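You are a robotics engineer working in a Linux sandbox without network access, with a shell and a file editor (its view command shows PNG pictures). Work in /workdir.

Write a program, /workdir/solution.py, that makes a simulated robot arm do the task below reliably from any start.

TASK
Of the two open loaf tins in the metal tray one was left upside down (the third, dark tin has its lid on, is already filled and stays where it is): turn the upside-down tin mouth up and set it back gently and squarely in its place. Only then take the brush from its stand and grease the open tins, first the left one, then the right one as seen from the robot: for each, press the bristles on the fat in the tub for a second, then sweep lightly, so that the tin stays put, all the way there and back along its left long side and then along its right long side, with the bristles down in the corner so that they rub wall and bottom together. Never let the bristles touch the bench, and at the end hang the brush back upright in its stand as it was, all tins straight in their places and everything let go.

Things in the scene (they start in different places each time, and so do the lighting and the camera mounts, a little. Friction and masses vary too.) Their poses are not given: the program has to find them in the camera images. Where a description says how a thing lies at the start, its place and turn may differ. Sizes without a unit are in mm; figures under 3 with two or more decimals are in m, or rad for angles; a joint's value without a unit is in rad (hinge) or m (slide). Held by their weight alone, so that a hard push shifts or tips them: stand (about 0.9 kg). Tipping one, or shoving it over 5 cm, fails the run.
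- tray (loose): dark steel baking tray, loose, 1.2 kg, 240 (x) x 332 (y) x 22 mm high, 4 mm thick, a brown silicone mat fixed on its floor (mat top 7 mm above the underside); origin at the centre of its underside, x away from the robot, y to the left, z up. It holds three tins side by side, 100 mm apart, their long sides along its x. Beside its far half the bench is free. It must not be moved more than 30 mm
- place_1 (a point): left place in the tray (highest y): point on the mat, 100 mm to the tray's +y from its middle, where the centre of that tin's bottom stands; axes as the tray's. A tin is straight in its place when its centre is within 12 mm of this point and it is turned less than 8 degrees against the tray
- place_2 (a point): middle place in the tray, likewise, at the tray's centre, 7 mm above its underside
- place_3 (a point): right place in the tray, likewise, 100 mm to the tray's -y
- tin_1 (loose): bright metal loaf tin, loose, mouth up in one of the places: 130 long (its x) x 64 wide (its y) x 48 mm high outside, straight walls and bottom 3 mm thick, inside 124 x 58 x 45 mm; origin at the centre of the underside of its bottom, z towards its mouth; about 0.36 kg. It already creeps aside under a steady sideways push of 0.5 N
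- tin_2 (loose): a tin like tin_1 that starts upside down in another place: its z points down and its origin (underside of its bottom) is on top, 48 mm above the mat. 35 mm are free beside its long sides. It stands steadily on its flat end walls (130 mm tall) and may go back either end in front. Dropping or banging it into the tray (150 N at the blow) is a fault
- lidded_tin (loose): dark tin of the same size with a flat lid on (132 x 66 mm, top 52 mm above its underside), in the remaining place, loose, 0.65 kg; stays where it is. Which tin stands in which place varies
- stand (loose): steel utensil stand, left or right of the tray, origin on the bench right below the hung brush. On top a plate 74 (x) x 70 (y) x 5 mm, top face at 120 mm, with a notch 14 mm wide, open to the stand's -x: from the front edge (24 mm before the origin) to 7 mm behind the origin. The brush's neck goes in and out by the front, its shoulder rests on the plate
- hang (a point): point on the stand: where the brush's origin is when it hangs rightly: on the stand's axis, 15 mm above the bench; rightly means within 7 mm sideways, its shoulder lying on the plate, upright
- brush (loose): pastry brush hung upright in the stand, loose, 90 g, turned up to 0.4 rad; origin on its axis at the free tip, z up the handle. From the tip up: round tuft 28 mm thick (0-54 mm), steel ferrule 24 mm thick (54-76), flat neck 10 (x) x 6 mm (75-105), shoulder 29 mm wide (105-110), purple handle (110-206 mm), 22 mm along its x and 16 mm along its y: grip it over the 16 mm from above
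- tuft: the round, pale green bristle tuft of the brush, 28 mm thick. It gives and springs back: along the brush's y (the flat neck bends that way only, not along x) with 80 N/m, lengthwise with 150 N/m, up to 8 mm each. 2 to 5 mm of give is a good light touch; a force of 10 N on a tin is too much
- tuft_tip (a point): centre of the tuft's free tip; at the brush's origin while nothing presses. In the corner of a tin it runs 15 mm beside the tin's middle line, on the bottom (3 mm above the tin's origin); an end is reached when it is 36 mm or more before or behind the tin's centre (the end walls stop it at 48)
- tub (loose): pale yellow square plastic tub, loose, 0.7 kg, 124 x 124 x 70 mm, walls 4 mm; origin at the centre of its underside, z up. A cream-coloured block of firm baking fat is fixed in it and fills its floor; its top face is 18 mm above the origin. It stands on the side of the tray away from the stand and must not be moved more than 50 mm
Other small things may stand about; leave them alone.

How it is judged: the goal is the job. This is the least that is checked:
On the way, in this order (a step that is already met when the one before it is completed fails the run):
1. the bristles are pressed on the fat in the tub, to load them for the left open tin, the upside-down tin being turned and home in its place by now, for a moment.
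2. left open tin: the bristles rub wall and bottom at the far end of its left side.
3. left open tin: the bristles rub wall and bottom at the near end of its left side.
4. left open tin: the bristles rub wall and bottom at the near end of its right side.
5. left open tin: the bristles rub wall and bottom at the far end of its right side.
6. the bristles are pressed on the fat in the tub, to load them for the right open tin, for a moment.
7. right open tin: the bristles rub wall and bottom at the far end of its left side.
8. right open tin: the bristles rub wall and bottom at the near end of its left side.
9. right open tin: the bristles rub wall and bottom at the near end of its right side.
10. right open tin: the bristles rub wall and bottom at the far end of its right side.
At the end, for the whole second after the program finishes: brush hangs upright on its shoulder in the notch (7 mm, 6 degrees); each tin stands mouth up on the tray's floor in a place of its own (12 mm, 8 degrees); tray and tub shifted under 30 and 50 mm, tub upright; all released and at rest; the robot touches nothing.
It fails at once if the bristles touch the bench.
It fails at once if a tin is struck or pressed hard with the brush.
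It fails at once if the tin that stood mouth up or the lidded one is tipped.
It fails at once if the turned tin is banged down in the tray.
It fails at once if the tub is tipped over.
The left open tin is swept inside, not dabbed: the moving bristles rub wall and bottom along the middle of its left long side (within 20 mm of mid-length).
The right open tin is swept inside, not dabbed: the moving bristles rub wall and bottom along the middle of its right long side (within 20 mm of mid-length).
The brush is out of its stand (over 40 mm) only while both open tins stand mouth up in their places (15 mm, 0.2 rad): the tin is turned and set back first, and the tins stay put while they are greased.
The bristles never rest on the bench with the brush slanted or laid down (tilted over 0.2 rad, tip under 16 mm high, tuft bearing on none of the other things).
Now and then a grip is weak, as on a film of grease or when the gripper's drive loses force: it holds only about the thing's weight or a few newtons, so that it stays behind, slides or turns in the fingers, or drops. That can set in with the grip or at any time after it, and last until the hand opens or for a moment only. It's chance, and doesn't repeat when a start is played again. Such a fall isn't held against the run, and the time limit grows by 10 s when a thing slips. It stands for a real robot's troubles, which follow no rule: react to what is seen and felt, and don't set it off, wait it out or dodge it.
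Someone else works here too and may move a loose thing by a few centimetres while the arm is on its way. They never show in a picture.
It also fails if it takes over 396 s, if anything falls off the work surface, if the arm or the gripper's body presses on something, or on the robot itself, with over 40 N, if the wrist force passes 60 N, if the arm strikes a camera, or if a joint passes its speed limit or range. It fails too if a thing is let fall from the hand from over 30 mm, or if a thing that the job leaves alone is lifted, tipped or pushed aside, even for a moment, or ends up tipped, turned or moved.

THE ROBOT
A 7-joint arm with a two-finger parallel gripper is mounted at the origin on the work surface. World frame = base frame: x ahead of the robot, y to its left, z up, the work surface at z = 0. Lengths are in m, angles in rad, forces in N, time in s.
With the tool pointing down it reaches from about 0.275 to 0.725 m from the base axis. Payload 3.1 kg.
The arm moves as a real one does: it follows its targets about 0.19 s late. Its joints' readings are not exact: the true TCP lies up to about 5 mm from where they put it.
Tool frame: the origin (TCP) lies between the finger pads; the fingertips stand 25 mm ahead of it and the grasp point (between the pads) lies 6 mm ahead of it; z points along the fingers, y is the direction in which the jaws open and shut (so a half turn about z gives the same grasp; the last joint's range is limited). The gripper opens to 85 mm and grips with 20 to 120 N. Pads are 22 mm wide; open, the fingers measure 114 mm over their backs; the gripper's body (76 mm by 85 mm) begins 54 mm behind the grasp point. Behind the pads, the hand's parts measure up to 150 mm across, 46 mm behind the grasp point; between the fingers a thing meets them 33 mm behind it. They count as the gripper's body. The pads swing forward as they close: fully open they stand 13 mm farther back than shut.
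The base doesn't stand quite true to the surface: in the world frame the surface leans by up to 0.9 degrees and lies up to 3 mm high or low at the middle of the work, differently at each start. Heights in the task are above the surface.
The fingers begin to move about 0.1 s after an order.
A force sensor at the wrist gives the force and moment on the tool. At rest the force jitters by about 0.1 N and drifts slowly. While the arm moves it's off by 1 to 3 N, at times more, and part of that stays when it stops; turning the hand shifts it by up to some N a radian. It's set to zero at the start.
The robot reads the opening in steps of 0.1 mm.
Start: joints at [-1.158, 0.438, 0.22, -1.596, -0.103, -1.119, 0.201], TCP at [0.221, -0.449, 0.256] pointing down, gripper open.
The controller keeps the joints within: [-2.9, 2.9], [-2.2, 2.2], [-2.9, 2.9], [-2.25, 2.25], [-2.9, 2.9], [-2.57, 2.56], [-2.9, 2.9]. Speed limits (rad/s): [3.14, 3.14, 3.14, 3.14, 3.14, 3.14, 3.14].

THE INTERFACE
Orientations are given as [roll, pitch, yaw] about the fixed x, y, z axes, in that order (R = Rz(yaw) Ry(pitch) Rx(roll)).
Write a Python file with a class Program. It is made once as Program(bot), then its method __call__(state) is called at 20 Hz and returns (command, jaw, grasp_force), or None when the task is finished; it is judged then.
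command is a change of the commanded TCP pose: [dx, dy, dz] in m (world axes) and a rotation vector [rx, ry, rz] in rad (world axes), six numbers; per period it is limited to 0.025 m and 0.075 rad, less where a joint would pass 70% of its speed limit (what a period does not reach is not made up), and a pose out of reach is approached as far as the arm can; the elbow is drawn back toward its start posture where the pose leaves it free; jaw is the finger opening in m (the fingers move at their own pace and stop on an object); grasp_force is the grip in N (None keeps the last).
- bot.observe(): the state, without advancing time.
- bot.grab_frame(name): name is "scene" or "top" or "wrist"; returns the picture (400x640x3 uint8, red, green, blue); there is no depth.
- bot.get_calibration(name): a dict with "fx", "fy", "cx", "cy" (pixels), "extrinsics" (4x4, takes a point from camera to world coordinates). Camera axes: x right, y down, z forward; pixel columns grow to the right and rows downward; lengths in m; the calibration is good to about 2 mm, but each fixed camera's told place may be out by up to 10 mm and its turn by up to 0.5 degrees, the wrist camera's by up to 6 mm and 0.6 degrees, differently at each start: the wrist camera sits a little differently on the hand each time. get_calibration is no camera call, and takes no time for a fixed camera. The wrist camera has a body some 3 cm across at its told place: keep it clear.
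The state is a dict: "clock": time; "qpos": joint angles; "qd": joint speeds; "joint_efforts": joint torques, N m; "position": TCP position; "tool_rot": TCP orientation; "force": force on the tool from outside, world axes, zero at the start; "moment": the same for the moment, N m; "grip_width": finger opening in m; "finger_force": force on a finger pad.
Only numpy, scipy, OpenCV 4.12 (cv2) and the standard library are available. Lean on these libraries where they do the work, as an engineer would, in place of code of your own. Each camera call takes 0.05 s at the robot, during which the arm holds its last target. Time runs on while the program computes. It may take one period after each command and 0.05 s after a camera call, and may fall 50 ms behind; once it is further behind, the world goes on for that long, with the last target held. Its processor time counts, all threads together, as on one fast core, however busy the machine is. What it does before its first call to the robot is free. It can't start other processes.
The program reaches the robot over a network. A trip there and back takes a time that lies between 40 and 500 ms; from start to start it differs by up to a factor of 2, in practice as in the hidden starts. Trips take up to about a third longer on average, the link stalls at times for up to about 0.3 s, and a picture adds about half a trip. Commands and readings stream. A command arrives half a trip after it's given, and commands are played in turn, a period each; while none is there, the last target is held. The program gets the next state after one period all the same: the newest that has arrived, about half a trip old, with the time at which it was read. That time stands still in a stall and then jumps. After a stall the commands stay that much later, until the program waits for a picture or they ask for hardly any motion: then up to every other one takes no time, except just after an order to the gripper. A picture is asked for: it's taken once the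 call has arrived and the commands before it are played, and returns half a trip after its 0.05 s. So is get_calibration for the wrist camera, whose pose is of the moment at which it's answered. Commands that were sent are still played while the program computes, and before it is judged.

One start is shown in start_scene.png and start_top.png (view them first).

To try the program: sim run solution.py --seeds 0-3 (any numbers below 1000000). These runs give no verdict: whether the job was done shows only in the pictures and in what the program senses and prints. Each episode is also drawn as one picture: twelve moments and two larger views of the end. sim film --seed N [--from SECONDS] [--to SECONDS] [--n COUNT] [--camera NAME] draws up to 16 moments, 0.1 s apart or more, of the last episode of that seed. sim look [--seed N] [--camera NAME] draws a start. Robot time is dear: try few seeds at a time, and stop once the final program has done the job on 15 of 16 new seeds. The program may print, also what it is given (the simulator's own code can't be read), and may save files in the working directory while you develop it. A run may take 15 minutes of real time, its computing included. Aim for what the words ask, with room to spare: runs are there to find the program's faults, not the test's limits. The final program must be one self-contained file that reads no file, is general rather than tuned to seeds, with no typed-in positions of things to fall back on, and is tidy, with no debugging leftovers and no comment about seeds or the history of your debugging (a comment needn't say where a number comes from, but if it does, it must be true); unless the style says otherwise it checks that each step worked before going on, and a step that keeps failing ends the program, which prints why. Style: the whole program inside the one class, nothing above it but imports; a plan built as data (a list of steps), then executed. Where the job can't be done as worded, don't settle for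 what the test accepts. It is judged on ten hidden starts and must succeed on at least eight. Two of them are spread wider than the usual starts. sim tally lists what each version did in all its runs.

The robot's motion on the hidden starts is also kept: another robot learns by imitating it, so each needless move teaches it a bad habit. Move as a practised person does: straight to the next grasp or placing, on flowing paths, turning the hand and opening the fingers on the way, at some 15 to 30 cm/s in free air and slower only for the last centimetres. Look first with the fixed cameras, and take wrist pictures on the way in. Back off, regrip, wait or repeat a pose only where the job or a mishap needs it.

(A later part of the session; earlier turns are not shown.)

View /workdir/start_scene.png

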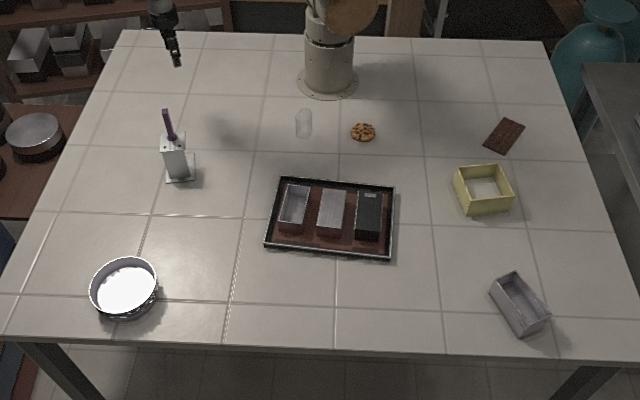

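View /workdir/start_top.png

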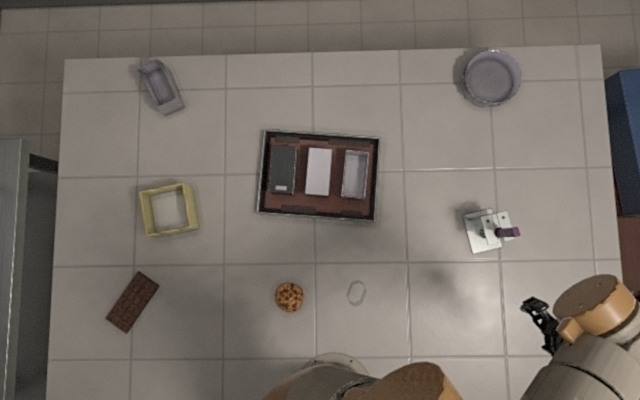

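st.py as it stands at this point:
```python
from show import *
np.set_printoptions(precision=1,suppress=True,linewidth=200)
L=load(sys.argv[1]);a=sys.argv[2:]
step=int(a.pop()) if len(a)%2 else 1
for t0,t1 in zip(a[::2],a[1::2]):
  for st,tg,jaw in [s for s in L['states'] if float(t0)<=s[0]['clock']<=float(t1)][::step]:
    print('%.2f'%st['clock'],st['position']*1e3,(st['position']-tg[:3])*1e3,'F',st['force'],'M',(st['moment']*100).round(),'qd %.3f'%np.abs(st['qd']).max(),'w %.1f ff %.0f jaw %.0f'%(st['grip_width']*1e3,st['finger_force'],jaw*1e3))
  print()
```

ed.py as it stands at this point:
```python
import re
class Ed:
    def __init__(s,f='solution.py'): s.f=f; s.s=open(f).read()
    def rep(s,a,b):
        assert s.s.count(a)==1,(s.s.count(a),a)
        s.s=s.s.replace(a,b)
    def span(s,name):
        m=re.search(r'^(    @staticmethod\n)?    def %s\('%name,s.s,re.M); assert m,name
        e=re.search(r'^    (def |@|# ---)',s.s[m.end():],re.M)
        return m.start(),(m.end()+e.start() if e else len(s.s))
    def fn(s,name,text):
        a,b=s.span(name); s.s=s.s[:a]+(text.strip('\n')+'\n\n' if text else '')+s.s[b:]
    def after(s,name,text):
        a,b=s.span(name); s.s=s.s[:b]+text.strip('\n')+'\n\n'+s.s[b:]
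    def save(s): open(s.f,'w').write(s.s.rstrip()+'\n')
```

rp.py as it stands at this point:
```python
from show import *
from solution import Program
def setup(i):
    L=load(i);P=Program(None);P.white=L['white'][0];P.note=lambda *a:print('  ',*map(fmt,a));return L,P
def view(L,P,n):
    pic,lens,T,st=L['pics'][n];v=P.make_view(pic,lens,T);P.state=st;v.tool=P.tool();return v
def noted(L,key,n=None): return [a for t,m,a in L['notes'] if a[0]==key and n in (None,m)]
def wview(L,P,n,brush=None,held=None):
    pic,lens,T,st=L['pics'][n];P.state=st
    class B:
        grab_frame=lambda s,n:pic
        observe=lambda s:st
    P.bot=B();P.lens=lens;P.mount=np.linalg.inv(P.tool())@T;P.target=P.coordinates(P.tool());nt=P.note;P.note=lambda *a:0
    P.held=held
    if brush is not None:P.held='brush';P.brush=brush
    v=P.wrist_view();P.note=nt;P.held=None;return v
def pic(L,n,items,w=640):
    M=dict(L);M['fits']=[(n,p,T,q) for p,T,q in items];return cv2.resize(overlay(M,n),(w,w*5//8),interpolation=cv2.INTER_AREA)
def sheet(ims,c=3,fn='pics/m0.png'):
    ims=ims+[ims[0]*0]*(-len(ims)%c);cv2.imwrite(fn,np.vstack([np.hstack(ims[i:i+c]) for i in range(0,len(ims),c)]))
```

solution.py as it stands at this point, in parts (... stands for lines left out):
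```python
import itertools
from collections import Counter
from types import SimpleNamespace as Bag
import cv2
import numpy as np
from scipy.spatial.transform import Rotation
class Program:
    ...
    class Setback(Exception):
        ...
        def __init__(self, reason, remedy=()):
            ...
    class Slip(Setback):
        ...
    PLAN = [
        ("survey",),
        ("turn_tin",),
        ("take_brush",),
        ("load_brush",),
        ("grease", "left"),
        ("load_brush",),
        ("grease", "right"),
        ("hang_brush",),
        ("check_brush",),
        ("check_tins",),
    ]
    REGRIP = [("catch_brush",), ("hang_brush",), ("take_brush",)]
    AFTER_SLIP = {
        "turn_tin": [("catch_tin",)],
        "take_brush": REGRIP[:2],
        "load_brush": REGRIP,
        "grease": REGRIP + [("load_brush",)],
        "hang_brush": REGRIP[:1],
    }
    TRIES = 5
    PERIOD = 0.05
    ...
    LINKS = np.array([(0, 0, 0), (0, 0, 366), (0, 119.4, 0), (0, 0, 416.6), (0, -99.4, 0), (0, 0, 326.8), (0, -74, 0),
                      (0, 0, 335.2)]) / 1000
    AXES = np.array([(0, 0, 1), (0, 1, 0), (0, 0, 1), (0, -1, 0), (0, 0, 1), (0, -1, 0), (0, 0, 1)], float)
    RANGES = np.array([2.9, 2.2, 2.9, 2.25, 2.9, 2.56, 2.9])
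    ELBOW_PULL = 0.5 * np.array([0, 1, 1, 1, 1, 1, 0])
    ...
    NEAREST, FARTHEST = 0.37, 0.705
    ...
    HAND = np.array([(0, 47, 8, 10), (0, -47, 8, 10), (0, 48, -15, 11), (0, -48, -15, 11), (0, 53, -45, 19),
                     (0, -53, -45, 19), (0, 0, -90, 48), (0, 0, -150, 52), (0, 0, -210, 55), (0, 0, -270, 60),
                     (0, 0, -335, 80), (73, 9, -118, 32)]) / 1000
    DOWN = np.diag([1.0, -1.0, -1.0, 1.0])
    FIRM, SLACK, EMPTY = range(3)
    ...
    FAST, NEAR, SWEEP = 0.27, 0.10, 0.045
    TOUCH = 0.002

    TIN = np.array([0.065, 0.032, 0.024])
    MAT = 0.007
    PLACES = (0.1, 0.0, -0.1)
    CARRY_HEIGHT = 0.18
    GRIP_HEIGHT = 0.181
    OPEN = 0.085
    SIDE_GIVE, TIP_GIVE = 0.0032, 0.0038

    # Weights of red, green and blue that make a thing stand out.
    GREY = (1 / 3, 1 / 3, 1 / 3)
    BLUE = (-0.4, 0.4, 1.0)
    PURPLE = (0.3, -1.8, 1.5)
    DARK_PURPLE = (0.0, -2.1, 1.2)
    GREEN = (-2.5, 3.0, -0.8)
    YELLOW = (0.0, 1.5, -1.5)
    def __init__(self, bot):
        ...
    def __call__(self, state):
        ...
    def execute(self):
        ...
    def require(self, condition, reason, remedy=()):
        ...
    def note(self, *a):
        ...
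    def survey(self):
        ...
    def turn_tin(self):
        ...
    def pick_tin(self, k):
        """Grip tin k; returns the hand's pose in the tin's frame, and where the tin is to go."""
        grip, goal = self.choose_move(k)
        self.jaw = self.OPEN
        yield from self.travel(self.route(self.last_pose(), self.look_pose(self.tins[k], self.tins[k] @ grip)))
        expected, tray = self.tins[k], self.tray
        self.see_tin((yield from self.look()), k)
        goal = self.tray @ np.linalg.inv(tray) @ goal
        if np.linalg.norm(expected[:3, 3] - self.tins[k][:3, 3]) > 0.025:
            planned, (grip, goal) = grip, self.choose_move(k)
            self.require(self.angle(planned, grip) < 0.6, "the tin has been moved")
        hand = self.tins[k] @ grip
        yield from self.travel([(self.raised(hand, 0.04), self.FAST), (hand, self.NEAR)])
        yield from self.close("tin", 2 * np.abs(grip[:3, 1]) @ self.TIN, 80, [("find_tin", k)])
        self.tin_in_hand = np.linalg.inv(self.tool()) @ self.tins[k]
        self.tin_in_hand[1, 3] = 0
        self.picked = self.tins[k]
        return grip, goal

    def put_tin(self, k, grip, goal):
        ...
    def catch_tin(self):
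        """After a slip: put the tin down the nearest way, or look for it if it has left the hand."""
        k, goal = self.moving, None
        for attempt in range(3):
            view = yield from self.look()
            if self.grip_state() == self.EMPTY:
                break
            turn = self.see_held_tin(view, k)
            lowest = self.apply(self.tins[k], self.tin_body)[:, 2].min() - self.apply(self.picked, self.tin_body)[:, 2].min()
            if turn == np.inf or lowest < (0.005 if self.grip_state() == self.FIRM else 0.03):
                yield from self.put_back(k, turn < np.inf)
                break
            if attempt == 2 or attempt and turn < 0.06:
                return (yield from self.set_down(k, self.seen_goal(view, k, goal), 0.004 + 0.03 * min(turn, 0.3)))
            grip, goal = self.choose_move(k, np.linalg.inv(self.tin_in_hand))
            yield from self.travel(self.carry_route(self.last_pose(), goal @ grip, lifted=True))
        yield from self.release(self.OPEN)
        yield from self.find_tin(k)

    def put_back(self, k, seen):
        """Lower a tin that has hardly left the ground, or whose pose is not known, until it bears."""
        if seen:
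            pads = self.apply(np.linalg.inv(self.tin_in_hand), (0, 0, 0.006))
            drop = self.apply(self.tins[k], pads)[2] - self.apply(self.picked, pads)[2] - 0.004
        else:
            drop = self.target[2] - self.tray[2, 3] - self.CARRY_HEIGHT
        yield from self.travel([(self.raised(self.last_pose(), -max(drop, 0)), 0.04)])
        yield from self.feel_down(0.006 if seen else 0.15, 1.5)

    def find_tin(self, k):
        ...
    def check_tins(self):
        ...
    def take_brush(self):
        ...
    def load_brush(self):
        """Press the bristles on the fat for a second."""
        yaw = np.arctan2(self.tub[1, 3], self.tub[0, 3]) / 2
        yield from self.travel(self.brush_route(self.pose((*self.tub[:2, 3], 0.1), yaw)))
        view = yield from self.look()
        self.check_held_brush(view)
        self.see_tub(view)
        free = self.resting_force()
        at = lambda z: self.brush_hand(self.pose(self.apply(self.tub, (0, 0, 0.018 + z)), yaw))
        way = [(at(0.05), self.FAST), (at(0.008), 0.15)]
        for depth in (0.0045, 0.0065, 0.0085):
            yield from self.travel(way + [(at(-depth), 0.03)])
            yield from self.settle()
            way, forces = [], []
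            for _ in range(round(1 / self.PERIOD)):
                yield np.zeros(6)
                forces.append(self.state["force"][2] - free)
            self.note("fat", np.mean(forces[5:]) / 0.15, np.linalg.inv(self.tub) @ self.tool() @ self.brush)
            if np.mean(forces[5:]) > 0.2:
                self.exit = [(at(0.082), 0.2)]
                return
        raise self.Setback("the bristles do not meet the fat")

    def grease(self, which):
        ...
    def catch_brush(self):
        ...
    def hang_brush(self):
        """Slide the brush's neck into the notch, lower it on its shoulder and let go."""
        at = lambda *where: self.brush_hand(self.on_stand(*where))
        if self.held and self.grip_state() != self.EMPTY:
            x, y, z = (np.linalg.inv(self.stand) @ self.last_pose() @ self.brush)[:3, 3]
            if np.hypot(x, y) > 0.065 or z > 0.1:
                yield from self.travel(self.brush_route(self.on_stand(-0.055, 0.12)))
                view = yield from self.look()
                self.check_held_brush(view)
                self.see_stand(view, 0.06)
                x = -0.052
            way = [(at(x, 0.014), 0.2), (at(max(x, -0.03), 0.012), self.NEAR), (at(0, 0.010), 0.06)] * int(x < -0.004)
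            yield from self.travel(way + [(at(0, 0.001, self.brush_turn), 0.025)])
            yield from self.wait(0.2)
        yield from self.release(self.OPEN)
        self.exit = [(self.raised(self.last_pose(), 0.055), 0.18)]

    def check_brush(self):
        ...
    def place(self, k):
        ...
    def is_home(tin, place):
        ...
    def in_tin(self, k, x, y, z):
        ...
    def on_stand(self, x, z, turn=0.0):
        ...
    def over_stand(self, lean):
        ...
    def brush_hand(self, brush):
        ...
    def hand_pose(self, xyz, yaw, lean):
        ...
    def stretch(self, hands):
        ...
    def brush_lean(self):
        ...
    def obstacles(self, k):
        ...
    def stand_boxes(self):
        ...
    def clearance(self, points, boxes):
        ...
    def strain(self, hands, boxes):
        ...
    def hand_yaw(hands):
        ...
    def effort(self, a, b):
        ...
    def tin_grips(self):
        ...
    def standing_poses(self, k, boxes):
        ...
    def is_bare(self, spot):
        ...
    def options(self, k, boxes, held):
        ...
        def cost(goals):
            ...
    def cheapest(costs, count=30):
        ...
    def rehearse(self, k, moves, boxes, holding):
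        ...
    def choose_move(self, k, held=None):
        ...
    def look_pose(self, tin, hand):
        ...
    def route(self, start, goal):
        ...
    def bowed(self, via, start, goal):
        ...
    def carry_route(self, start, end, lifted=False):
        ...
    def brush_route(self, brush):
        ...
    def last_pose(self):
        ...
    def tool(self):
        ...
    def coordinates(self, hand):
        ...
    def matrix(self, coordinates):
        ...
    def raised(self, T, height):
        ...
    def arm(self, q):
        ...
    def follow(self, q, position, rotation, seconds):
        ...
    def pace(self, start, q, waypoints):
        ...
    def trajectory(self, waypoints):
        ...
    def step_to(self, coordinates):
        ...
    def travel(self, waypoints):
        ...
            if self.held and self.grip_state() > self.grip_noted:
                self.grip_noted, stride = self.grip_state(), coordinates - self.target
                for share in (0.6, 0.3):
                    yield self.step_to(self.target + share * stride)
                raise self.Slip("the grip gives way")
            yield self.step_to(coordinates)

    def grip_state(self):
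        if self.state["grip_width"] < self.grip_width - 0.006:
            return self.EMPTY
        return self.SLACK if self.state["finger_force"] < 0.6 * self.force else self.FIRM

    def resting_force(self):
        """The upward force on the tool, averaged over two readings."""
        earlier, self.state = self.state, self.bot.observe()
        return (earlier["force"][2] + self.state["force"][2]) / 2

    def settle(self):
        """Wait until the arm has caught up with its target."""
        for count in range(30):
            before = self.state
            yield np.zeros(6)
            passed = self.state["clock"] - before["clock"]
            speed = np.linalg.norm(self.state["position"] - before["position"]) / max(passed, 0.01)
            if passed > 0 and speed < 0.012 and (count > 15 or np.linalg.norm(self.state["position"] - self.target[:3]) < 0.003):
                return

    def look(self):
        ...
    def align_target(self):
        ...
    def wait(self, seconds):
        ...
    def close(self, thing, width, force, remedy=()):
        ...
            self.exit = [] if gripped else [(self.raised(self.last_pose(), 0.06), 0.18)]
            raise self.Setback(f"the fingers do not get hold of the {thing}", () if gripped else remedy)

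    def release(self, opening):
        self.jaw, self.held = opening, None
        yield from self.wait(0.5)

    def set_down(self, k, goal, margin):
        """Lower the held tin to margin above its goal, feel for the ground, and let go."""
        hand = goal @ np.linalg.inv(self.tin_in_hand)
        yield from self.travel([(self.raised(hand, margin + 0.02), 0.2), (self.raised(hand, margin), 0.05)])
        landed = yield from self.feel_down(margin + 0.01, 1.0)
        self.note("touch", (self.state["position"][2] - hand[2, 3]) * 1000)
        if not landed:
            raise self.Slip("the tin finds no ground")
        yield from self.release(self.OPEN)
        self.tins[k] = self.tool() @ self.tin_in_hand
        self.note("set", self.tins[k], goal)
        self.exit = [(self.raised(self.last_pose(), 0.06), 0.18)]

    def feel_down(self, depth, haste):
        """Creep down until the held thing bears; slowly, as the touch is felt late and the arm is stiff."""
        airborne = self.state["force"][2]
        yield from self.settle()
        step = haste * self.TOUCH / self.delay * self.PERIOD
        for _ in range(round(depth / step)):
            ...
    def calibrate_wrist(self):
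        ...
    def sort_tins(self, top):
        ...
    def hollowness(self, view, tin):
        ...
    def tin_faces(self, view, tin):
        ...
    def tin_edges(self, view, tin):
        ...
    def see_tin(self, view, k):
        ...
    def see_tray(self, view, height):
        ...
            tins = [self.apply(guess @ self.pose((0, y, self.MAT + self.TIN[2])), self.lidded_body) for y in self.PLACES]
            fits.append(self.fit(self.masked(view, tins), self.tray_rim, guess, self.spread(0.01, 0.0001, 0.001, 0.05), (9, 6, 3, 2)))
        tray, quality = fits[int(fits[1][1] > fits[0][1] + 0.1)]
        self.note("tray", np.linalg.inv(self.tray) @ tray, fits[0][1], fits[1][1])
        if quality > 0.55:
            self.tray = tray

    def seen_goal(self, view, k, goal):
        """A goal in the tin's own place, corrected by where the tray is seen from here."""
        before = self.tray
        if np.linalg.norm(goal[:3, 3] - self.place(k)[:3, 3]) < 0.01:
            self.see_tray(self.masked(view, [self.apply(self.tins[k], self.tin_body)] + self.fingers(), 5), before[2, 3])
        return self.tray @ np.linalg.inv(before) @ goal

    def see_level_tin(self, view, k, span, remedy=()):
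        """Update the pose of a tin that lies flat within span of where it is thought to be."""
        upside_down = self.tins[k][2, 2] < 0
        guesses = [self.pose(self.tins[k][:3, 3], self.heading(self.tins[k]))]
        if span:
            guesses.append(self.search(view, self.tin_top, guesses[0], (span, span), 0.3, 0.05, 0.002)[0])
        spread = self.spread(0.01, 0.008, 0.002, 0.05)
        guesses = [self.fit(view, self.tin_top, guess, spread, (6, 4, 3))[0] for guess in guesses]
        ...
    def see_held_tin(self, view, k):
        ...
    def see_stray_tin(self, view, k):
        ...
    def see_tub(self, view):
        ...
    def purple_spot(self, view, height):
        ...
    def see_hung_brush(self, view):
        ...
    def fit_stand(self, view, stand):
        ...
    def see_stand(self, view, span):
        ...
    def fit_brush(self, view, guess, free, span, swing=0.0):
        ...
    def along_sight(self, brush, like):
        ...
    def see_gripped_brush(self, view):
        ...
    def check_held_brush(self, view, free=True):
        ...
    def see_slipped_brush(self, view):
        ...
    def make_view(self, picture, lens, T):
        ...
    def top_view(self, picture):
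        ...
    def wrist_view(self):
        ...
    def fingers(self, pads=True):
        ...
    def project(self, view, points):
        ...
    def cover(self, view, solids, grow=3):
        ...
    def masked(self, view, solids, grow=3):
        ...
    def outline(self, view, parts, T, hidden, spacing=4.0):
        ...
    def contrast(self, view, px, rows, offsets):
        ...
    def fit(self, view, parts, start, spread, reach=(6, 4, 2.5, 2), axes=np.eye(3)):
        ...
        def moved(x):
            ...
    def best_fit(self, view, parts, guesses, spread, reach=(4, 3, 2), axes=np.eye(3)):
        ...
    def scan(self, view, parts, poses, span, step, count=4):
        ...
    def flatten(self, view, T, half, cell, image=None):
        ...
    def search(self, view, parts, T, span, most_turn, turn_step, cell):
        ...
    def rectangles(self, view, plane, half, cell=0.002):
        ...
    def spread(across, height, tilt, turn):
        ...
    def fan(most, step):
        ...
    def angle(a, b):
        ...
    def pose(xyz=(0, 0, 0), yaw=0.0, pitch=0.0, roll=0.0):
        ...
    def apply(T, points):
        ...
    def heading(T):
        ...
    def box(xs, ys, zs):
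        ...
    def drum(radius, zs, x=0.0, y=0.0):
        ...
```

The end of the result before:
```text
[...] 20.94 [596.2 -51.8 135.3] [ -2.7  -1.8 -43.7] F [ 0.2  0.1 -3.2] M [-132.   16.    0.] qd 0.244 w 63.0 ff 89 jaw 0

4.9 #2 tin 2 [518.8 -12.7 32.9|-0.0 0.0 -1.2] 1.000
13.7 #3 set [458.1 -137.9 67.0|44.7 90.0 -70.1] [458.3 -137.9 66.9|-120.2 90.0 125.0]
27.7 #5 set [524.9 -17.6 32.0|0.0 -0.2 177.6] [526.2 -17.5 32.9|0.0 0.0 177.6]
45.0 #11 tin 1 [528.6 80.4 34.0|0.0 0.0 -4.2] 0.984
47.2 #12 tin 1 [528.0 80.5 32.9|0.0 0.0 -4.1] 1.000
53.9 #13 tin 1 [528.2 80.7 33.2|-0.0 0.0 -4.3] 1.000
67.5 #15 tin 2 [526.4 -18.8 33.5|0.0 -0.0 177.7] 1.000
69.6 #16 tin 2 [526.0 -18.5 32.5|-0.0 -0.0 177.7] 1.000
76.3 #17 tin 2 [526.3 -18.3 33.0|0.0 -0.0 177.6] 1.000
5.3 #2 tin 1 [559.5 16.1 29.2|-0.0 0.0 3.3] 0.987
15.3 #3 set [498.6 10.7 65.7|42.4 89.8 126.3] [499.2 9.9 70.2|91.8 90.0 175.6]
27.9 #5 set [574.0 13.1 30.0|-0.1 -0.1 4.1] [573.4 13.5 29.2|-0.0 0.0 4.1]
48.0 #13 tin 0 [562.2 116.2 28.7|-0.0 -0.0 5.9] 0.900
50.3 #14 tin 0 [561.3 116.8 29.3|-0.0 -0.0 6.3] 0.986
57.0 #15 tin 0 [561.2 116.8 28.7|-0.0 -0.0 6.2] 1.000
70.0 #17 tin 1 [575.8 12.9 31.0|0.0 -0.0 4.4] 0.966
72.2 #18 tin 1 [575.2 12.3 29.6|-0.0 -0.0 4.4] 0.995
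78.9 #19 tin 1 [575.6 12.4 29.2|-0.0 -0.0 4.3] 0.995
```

```bash
cd /workdir && python3 st.py d9a8 23.6 25.0 2 | cut -c1-6,60-; python3 - <<'E'
from ed import Ed
e=Ed()
e.fn('close','''
    def close(self, thing, width, force, remedy=(), give=0.0):
        """Close the fingers on a thing of a known width; opens them again if it is not there.

        The pads swing forward as they squeeze, which the hand can take up by rising by give.
        """
        yield from self.wait(0.2)
        self.jaw, self.force = 0.0, force
        widths = [self.state["grip_width"]]
        for count in range(round((self.delay + 1.2) / self.PERIOD)):
            yield self.step_to(self.target + (0, 0, give / 3 * (2 <= count < 5), 0, 0, 0))
            widths.append(self.state["grip_width"])
            if self.state["finger_force"] > 0.7 * force and np.ptp(widths[-2:]) < 0.0001 and widths[-1] < width + 0.002:
                break
        self.note("closed", widths[-1], self.state["finger_force"])
        self.held, self.grip_width, self.grip_noted = thing, widths[-1], self.FIRM
        there = abs(widths[-1] - width) < 0.004
        if not there or self.grip_state() != self.FIRM:
            yield from self.release(self.OPEN)
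            self.exit = [] if there else [(self.raised(self.last_pose(), 0.06), 0.18)]
            raise self.Setback(f"the fingers do not get hold of the {thing}", () if there else remedy)
''')
e.rep('80, [("find_tin", k)])','80, [("find_tin", k)], give=0.003)')
e.fn('travel','''
    def travel(self, waypoints, airborne=np.inf):
        """Leave the last place of work and follow the waypoints.

        Brakes if the grip gives way, or if the upward force rises well above its airborne reading.
        """
        if self.rested:
            self.rested = False
            self.align_target()
        path, self.exit = self.trajectory(self.exit + waypoints), []
        for coordinates in path:
            if self.held and self.grip_changed():
                stride = coordinates - self.target
                for share in (0.6, 0.3):
                    yield self.step_to(self.target + share * stride)
                raise self.Slip("the grip gives way")
            if self.state["force"][2] > airborne + 9:
                yield self.step_to(np.r_[self.target[:2], self.state["position"][2] - 0.001, self.target[3:]])
                return
            yield self.step_to(coordinates)
''')
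e.fn('grip_state','''
    def grip_state(self):
        if self.state["grip_width"] < self.grip_width - 0.006:
            return self.EMPTY
        return self.SLACK if self.state["finger_force"] < 0.6 * self.force else self.FIRM

    def grip_changed(self):
        """Whether the grip has newly gone slack or empty, or the pads have sunk in further, as after sliding."""
        state, width = self.grip_state(), self.state["grip_width"]
        slid = state == self.FIRM and width < self.grip_width - 0.00018
        changed = slid or state > self.grip_noted
        self.grip_noted = max(state, self.grip_noted)
        self.grip_width = width if slid else self.grip_width
        return changed
''')
e.fn('set_down','''
    def set_down(self, k, goal, margin):
        """Lower the held tin to margin above its goal, feel for the ground, and let go."""
        hand, airborne = goal @ np.linalg.inv(self.tin_in_hand), self.resting_force()
        yield from self.travel([(self.raised(hand, margin + 0.022), 0.2), (self.raised(hand, margin), 0.045)], airborne)
        landed = yield from self.feel_down(margin + 0.01, airborne)
        self.note("touch", (self.state["position"][2] - hand[2, 3]) * 1000)
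        if not landed or self.state["position"][2] > hand[2, 3] + 0.025:
            raise self.Slip("the tin does not meet the ground where it should")
        yield from self.release(self.OPEN)
        self.tins[k] = self.tool() @ self.tin_in_hand
        self.note("set", self.tins[k], goal)
        self.exit = [(self.raised(self.last_pose(), 0.06), 0.18)]
''')
e.fn('feel_down','''
    def feel_down(self, depth, airborne, haste=1.0):
        """Creep down until the held tin bears; slowly, as the touch is felt late and the arm is stiff."""
        bearing = min(self.state["force"][2] + 2.5, airborne + 5)
        yield from self.settle()
        step = haste * self.TOUCH / self.delay * self.PERIOD
        for _ in range(round(depth / step)):
            if self.state["force"][2] > bearing:
                yield self.step_to(self.target + (0, 0, max(self.state["position"][2] - self.target[2], 0), 0, 0, 0))
                return True
            yield self.step_to(self.target - (0, 0, step, 0, 0, 0))
        return False
''')
e.rep('''        yield from self.travel([(self.raised(self.last_pose(), -max(drop, 0)), 0.04)])
        yield from self.feel_down(0.006 if seen else 0.15, 1.5)
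''','''        airborne = self.resting_force()
        yield from self.travel([(self.raised(self.last_pose(), -max(drop, 0)), 0.04)], airborne)
        yield from self.feel_down(0.004 if seen else 0.15, airborne, 1.5)
''')
e.fn('seen_goal','''
    def seen_goal(self, view, k, goal):
        """The goal of a held tin, brought along if it is the tin's place and the tray is seen to have moved."""
        before = self.tray
        if np.linalg.norm(goal[:3, 3] - self.place(k)[:3, 3]) < 0.01:
            self.see_tray(self.masked(view, [self.apply(self.tins[k], self.tin_body)] + self.fingers()), before[2, 3])
        if np.linalg.norm((self.tray - before)[:3, 3]) < 0.014:
            self.tray = before
        return self.tray @ np.linalg.inv(before) @ goal
''')
e.rep('''                self.see_stand(view, 0.06)
''','''                height = self.stand[2, 3]
                self.see_stand(view, 0.06)
                self.stand[2, 3] = height
''')
e.rep("(at(0, 0.001, self.brush_turn), 0.025)","(at(0, 0.0015, self.brush_turn), 0.025)")
e.rep("SIDE_GIVE, TIP_GIVE = 0.0032, 0.0038","SIDE_GIVE, TIP_GIVE = 0.0032, 0.0042")
e.rep("(0.0045, 0.0065, 0.0085)","(0.005, 0.007, 0.009)")
e.save()
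E
cat > devmishap.py <<'E'

Logged=Program
class Program(Logged):
    def __init__(s,bot):
        s.rng=np.random.default_rng(); s.ev=EVENTS[s.rng.integers(len(EVENTS))]; s.grips=0; s.t0=None; s.was=None; s.done=False
        s.at=s.rng.uniform(*s.ev[2]); print('event',s.ev,'at %.2f'%s.at)
        if SHORT: s.PLAN=[("survey",),("turn_tin",),("find_any",)]
        Logged.__init__(s,bot)
    def find_any(s):
        s.jaw=s.OPEN
        yield from s.travel(s.route(s.last_pose(), s.over_stand(s.brush_lean())))
        s.check_tins()
    def __call__(s,st):
        r=Logged.__call__(s,st)
        if r is None: return r
        if s.held and not s.was:
            s.grips+=1
            if s.grips==s.ev[0]: s.t0=st['clock']; s.w=st['grip_width']
        if s.was and not s.held and s.t0 is not None: s.done=True
        s.was=s.held
        if s.t0 is not None and not s.done and s.at<st['clock']-s.t0<s.at+s.ev[3]:
            return r[0],s.w+s.ev[1],r[2]
        return r
E
cat > gom.sh <<'E'
# usage: gom.sh seeds "EVENTS" SHORT
(cat solution.py devtail.py; echo "EVENTS=$2; SHORT=$3"; cat devmishap.py) > dev.py
sim run dev.py --seeds $1 > out.txt; grep -v -e drawn -e printed out.txt | sed 's/(forces smoothed.*limit)//'; python3 sm.py $(grep ' log ' out.txt | awk '{print $2}')
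E
sh gom.sh 14-17 "[(1,.008,(.6,2.5),.5),(2,.008,(.4,2.5),.5)]" 1
```

```text
23.64 4] M [ -5. -49.  -3.] qd 0.101 w 62.8 ff 93 jaw 0
24.21  ] M [ -7. -46.  -1.] qd 0.003 w 62.5 ff 98 jaw 0
24.31 5] M [ -3. -48.  -4.] qd 0.006 w 62.5 ff 98 jaw 0
24.41 7] M [ -6. -49.  -2.] qd 0.034 w 62.5 ff 98 jaw 0
24.51 8] M [ -4. -51.  -1.] qd 0.062 w 62.5 ff 98 jaw 0
24.61 6] M [ -3. -48.  -1.] qd 0.182 w 62.5 ff 98 jaw 0
24.71 4] M [ -1. -45.  -2.] qd 0.267 w 62.5 ff 98 jaw 0
24.81 9] M [ -4. -46.  -3.] qd 0.332 w 62.5 ff 98 jaw 0
24.91 1] M [ -2. -45.  -2.] qd 0.357 w 62.5 ff 98 jaw 0

seed 14: ran (31.52 s, 3.7 s of it while the program computed)
  peaks : {'wrist_N': 12.17, 'joint_speed': 0.49}
    event (2, 0.008, (0.4, 2.5), 0.5) at 1.10
    log edf0
    23.4 s, turn_tin: the grip gives way
    27.2 s, turn_tin: there is no clear way to bring the tin home
    27.2 s, turn_tin: there is no clear way to bring the tin home
    27.2 s, turn_tin: there is no clear way to bring the tin home
    27.2 s, turn_tin: there is no clear way to bring the tin home
    Stopped: turn_tin keeps failing.
seed 15: ran (34.52 s, 7.05 s of it while the program computed)
  peaks : {'wrist_N': 6.52, 'joint_speed': 0.54}
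    event (1, 0.008, (0.6, 2.5), 0.5) at 2.31
    log 8df4
    10.9 s, turn_tin: the grip gives way
    21.1 s, turn_tin: the tin is not where it was
    28.8 s, turn_tin: the tin is not where it was
    31.5 s, turn_tin: there is no clear way to bring the tin home
    31.5 s, turn_tin: there is no clear way to bring the tin home
    Stopped: turn_tin keeps failing.
seed 16: ran (44.71 s, 5.01 s of it while the program computed)
  peaks : {'wrist_N': 18.41, 'joint_speed': 0.49}
    event (1, 0.008, (0.6, 2.5), 0.5) at 1.21
    log ee7b
    8.7 s, turn_tin: the grip gives way
    Done.
seed 17: stopped at 68.90 s: the force at the wrist passed 60 N (68.9 s, 11.15 s of it while the program computed)
  peaks : {'wrist_N': 63.98, 'joint_speed': 0.5}
    event (2, 0.008, (0.4, 2.5), 0.5) at 2.17
    log 29f6
    23.7 s, turn_tin: the grip gives way
    51.1 s, find_any: a tin does not seem to stand in its place
4 run
== edf0 delay ['0.43'] opts 2 peaks 7.3:14 15.3:12
 stand ['(-1.8 -1.1 3.9)0.93'] held ['(-0.0 -0.0 0.7)1 0.90'] touch ['-3.5']
 tray ['(-0.1 -11.0 2.2)0.76 0.91', '(1.1 0.9 -0.1)0.84 0.88'] check []
 stray ['[579.5 -283.2 73.6|-2.6 0.4 153.3]0.74'] ['0.047']
== 8df4 delay ['0.42'] opts 12 peaks 
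 stand ['(1.6 -6.3 5.7)0.53', '(-8.1 -6.1 8.2)0.49'] held [] touch []
 tray ['(-2.8 -6.2 -1.9)1.00 1.00', '(0.8 -1.2 -0.0)0.99 0.90', '(0.6 -1.7 0.0)0.99 0.99', '(0.6 -1.1 0.0)0.99 0.99'] check []
 stray ['[535.0 235.5 39.5|-3.9 -6.7 89.1]0.67', '[590.3 231.5 65.6|98.1 -4.5 89.4]0.68', '[536.1 249.2 30.7|-3.8 -1.7 89.3]0.67'] ['0.016', '0.007']
== ee7b delay ['0.38'] opts 6 peaks 40.1:16
 stand ['(1.2 4.2 1.9)0.88'] held ['(-1.8 -0.1 -1.4)-0 0.90', '(1.5 0.2 -0.1)-0 0.83'] touch ['-2.1', '0.9']
 tray ['(1.5 5.0 3.0)1.00 1.00', '(0.7 0.6 -0.0)0.74 0.74', '(-1.4 -0.0 0.0)0.88 0.90'] check ['(1.1 -0.6 0.3 h0.043', '(0.5 -0.6 -0.0 h0.045']
 stray ['[566.7 -69.0 34.8|0.7 1.8 177.4]1.00'] ['0.017']
== 29f6 delay ['0.38'] opts 14 peaks 7.9:24 21.0:18 33.0:72 42.4:57 47.8:19 61.0:46 62.8:21
 stand ['(4.8 -3.8 7.0)0.95', '(-0.3 -1.1 -5.9)0.77', '(1.6 1.0 -13.5)0.84'] held ['(-3.1 0.2 2.4)-1 0.82', '(3.0 -0.2 1.4)1 0.77', '(3.3 0.3 0.2)-0 0.91', '(-3.0 0.0 -2.0)1 0.65', '(7.9 -1.8 -11.1)-3 0.65', '(11.4 -1.9 -10.4)-1 0.76'] touch ['1.5', '3.7', '-0.3']
 tray ['(7.6 -4.4 3.0)0.81 0.84', '(3.8 -3.7 0.0)0.70 0.72', '(-3.4 -0.0 -0.0)0.91 0.91', '(-4.1 -5.5 -3.3)0.95 0.95', '(3.2 -0.0 0.0)1.00 0.99', '(1.9 -4.2 0.1)0.78 0.78', '(1.4 -60.0 0.0)0.66 0.79'] check ['(9.9 5.9 -0.1 h0.028']
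 stray ['[588.6 88.9 36.8|1.3 -11.1 171.1]0.83', '[642.9 96.7 44.0|-16.2 0.2 177.0]0.91'] ['0.075', '0.078']
```

```bash
cd /workdir && cat > fin.py <<'E'
# sheet of pictures with the last-chosen fit:  id:n,n
from rp import *
ims=[]
for a in sys.argv[1:]:
    id,ns=a.split(':');L,P=setup(id)
    for n in map(int,ns.split(',')):
        if n>=len(L['pics']):continue
        v=view(L,P,n);it=[(P.tin_faces(v,a[1]),a[1],1) for a in noted(L,'stray',n)]
        if not it:
            F=[f for f in L['fits'] if f[0]==n and np.abs(f[1][0][0]).max()<.07] if any(f[0]==n and f[1] for f in L['fits']) else []
            it=[max(F,key=lambda f:f[3])[1:]] if F else []
        ims.append(pic(L,n,it))
sheet(ims)
E
for i in edf0 8df4 29f6; do python3 show.py $i stray standing held tin set; echo; done; python3 fin.py edf0:5,6 8df4:4,5,6,7,8 29f6:4,6,7,8,9,10,12,13,14,15,16
```

View /workdir/pics/m0.png

```text
5.1 #2 tin 2 [650.0 -60.7 32.6|-0.0 -0.0 4.9] 1.000
11.4 #3 held [-0.0 -0.0 0.7|0.0 0.5 -0.1] 0.901
15.5 #3 set [583.8 -65.2 69.3|35.3 89.9 120.6] [583.8 -65.8 73.6|-168.6 90.0 -83.4]
19.8 #4 standing [-1.8 -1.1 3.9|-0.6 0.3 -0.2] 0.927
27.2 #6 stray [579.5 -283.2 73.6|-2.6 0.4 153.3] 0.735

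6.0 #2 tin 0 [564.1 102.7 28.4|0.0 0.0 -7.4] 1.000
16.1 #4 stray [535.0 235.5 39.5|-3.9 -6.7 89.1] 0.669
21.1 #5 standing [1.6 -6.3 5.7|1.5 -0.5 -1.4] 0.533
24.2 #6 stray [590.3 231.5 65.6|98.1 -4.5 89.4] 0.683
28.8 #7 standing [-8.1 -6.1 8.2|-0.4 -0.4 -0.2] 0.486
31.5 #8 stray [536.1 249.2 30.7|-3.8 -1.7 89.3] 0.670

5.9 #2 tin 0 [630.4 88.8 33.5|0.0 0.0 -2.6] 1.000
12.0 #3 held [-3.1 0.2 2.4|-0.0 -0.9 0.3] 0.818
15.0 #3 set [457.6 83.4 68.7|-83.8 89.9 -154.6] [457.9 83.6 67.5|146.7 90.0 75.8]
19.1 #4 standing [4.8 -3.8 7.0|1.3 0.6 -0.3] 0.948
27.1 #6 stray [588.6 88.9 36.8|1.3 -11.1 171.1] 0.833
31.1 #7 standing [-0.3 -1.1 -5.9|0.2 5.7 0.1] 0.773
35.4 #8 held [3.0 -0.2 1.4|0.0 1.1 0.1] 0.775
38.2 #8 set [639.0 94.9 37.6|-0.1 0.1 176.4] [638.1 94.5 33.6|-0.0 -0.0 176.4]
40.5 #9 tin 2 [619.0 -108.8 30.2|0.0 -0.0 -2.3] 0.983
44.4 #10 held [3.3 0.3 0.2|0.1 -0.4 0.2] 0.915
48.1 #10 set [623.9 -110.9 29.5|0.0 -0.1 -2.4] [623.2 -110.5 30.2|0.0 -0.0 -2.4]
54.1 #12 stray [642.9 96.7 44.0|-16.2 0.2 177.0] 0.905
59.0 #13 standing [1.6 1.0 -13.5|-0.0 0.2 -0.0] 0.845
64.8 #14 held [-3.0 0.0 -2.0|-0.0 0.9 -0.6] 0.655
64.8 #14 held [7.9 -1.8 -11.1|0.1 -3.0 -1.0] 0.655
64.8 #14 held [11.4 -1.9 -10.4|0.1 -1.4 -0.9] 0.763
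```

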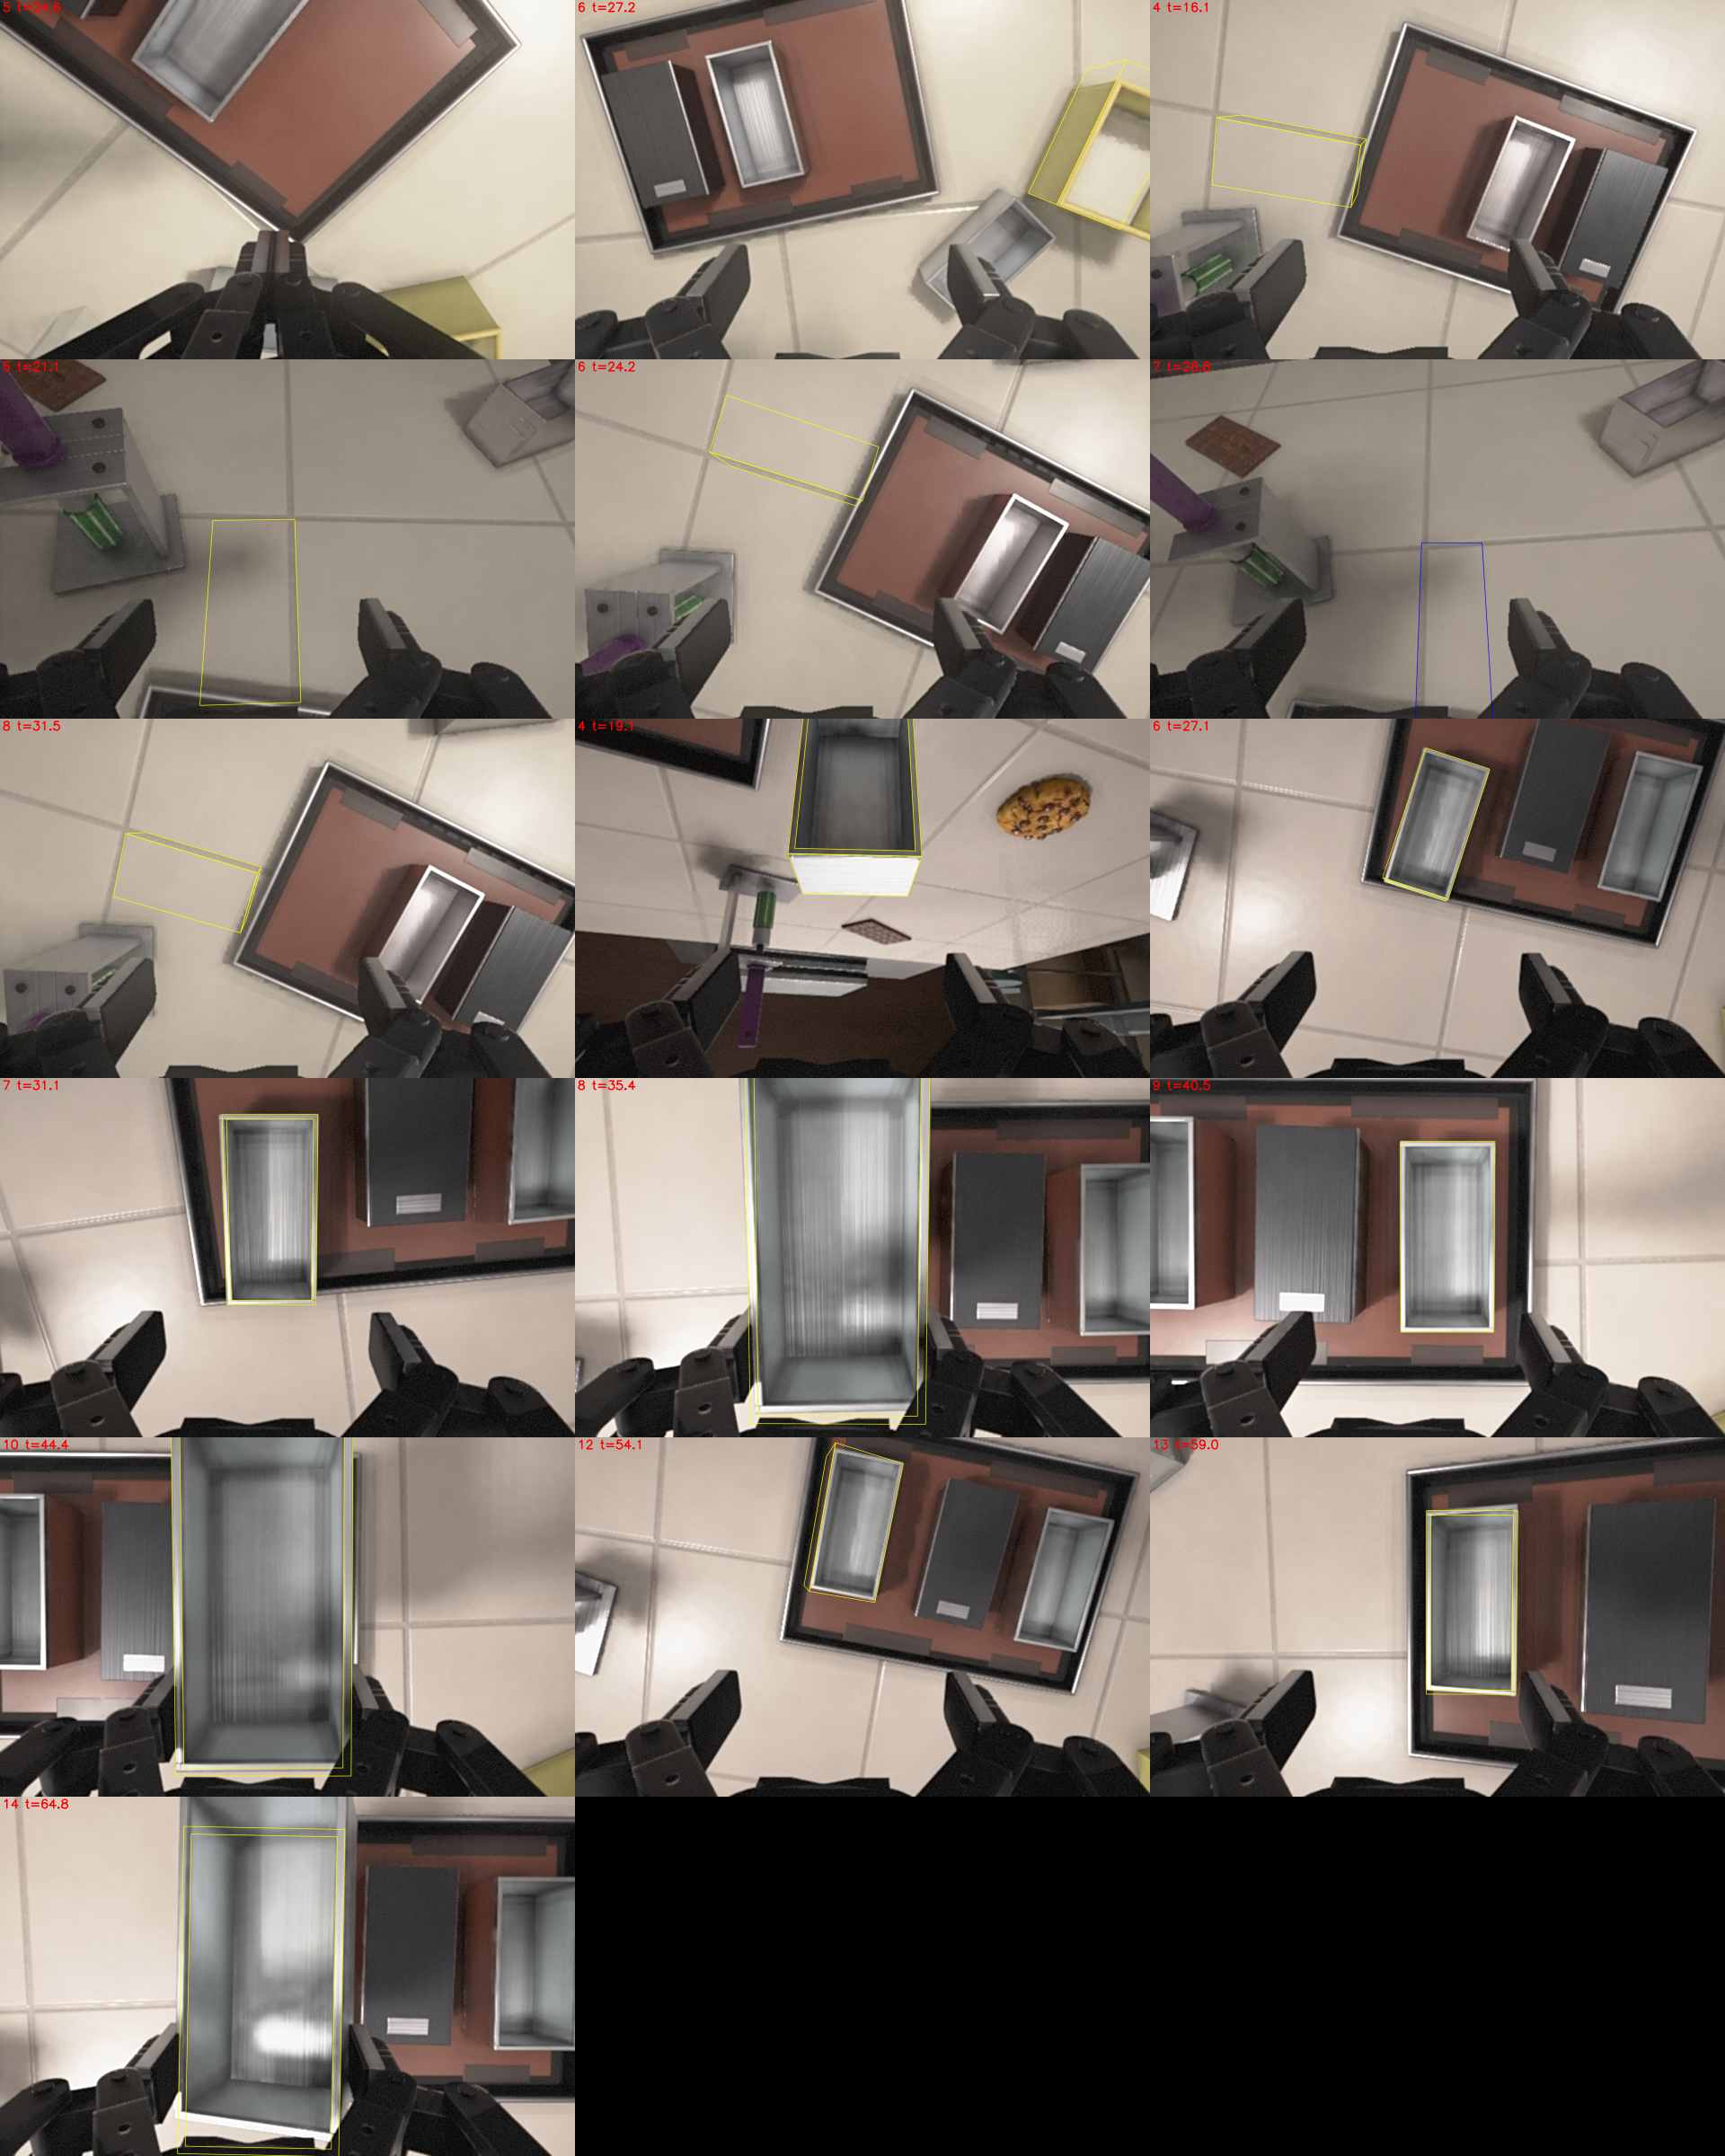

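```bash
cd /workdir && sim film --seed 15 --from 9.8 --to 16 --n 6 --camera top; sim film --seed 14 --from 22.6 --to 27 --n 6 --camera scene; ls -t *.png | head
```

```text
picture: /workdir/pics/part_1_15.png
picture: /workdir/pics/part_2_14.png
start_scene.png
start_top.png
```

View /workdir/pics/part_1_15.png

View /workdir/pics/part_2_14.png

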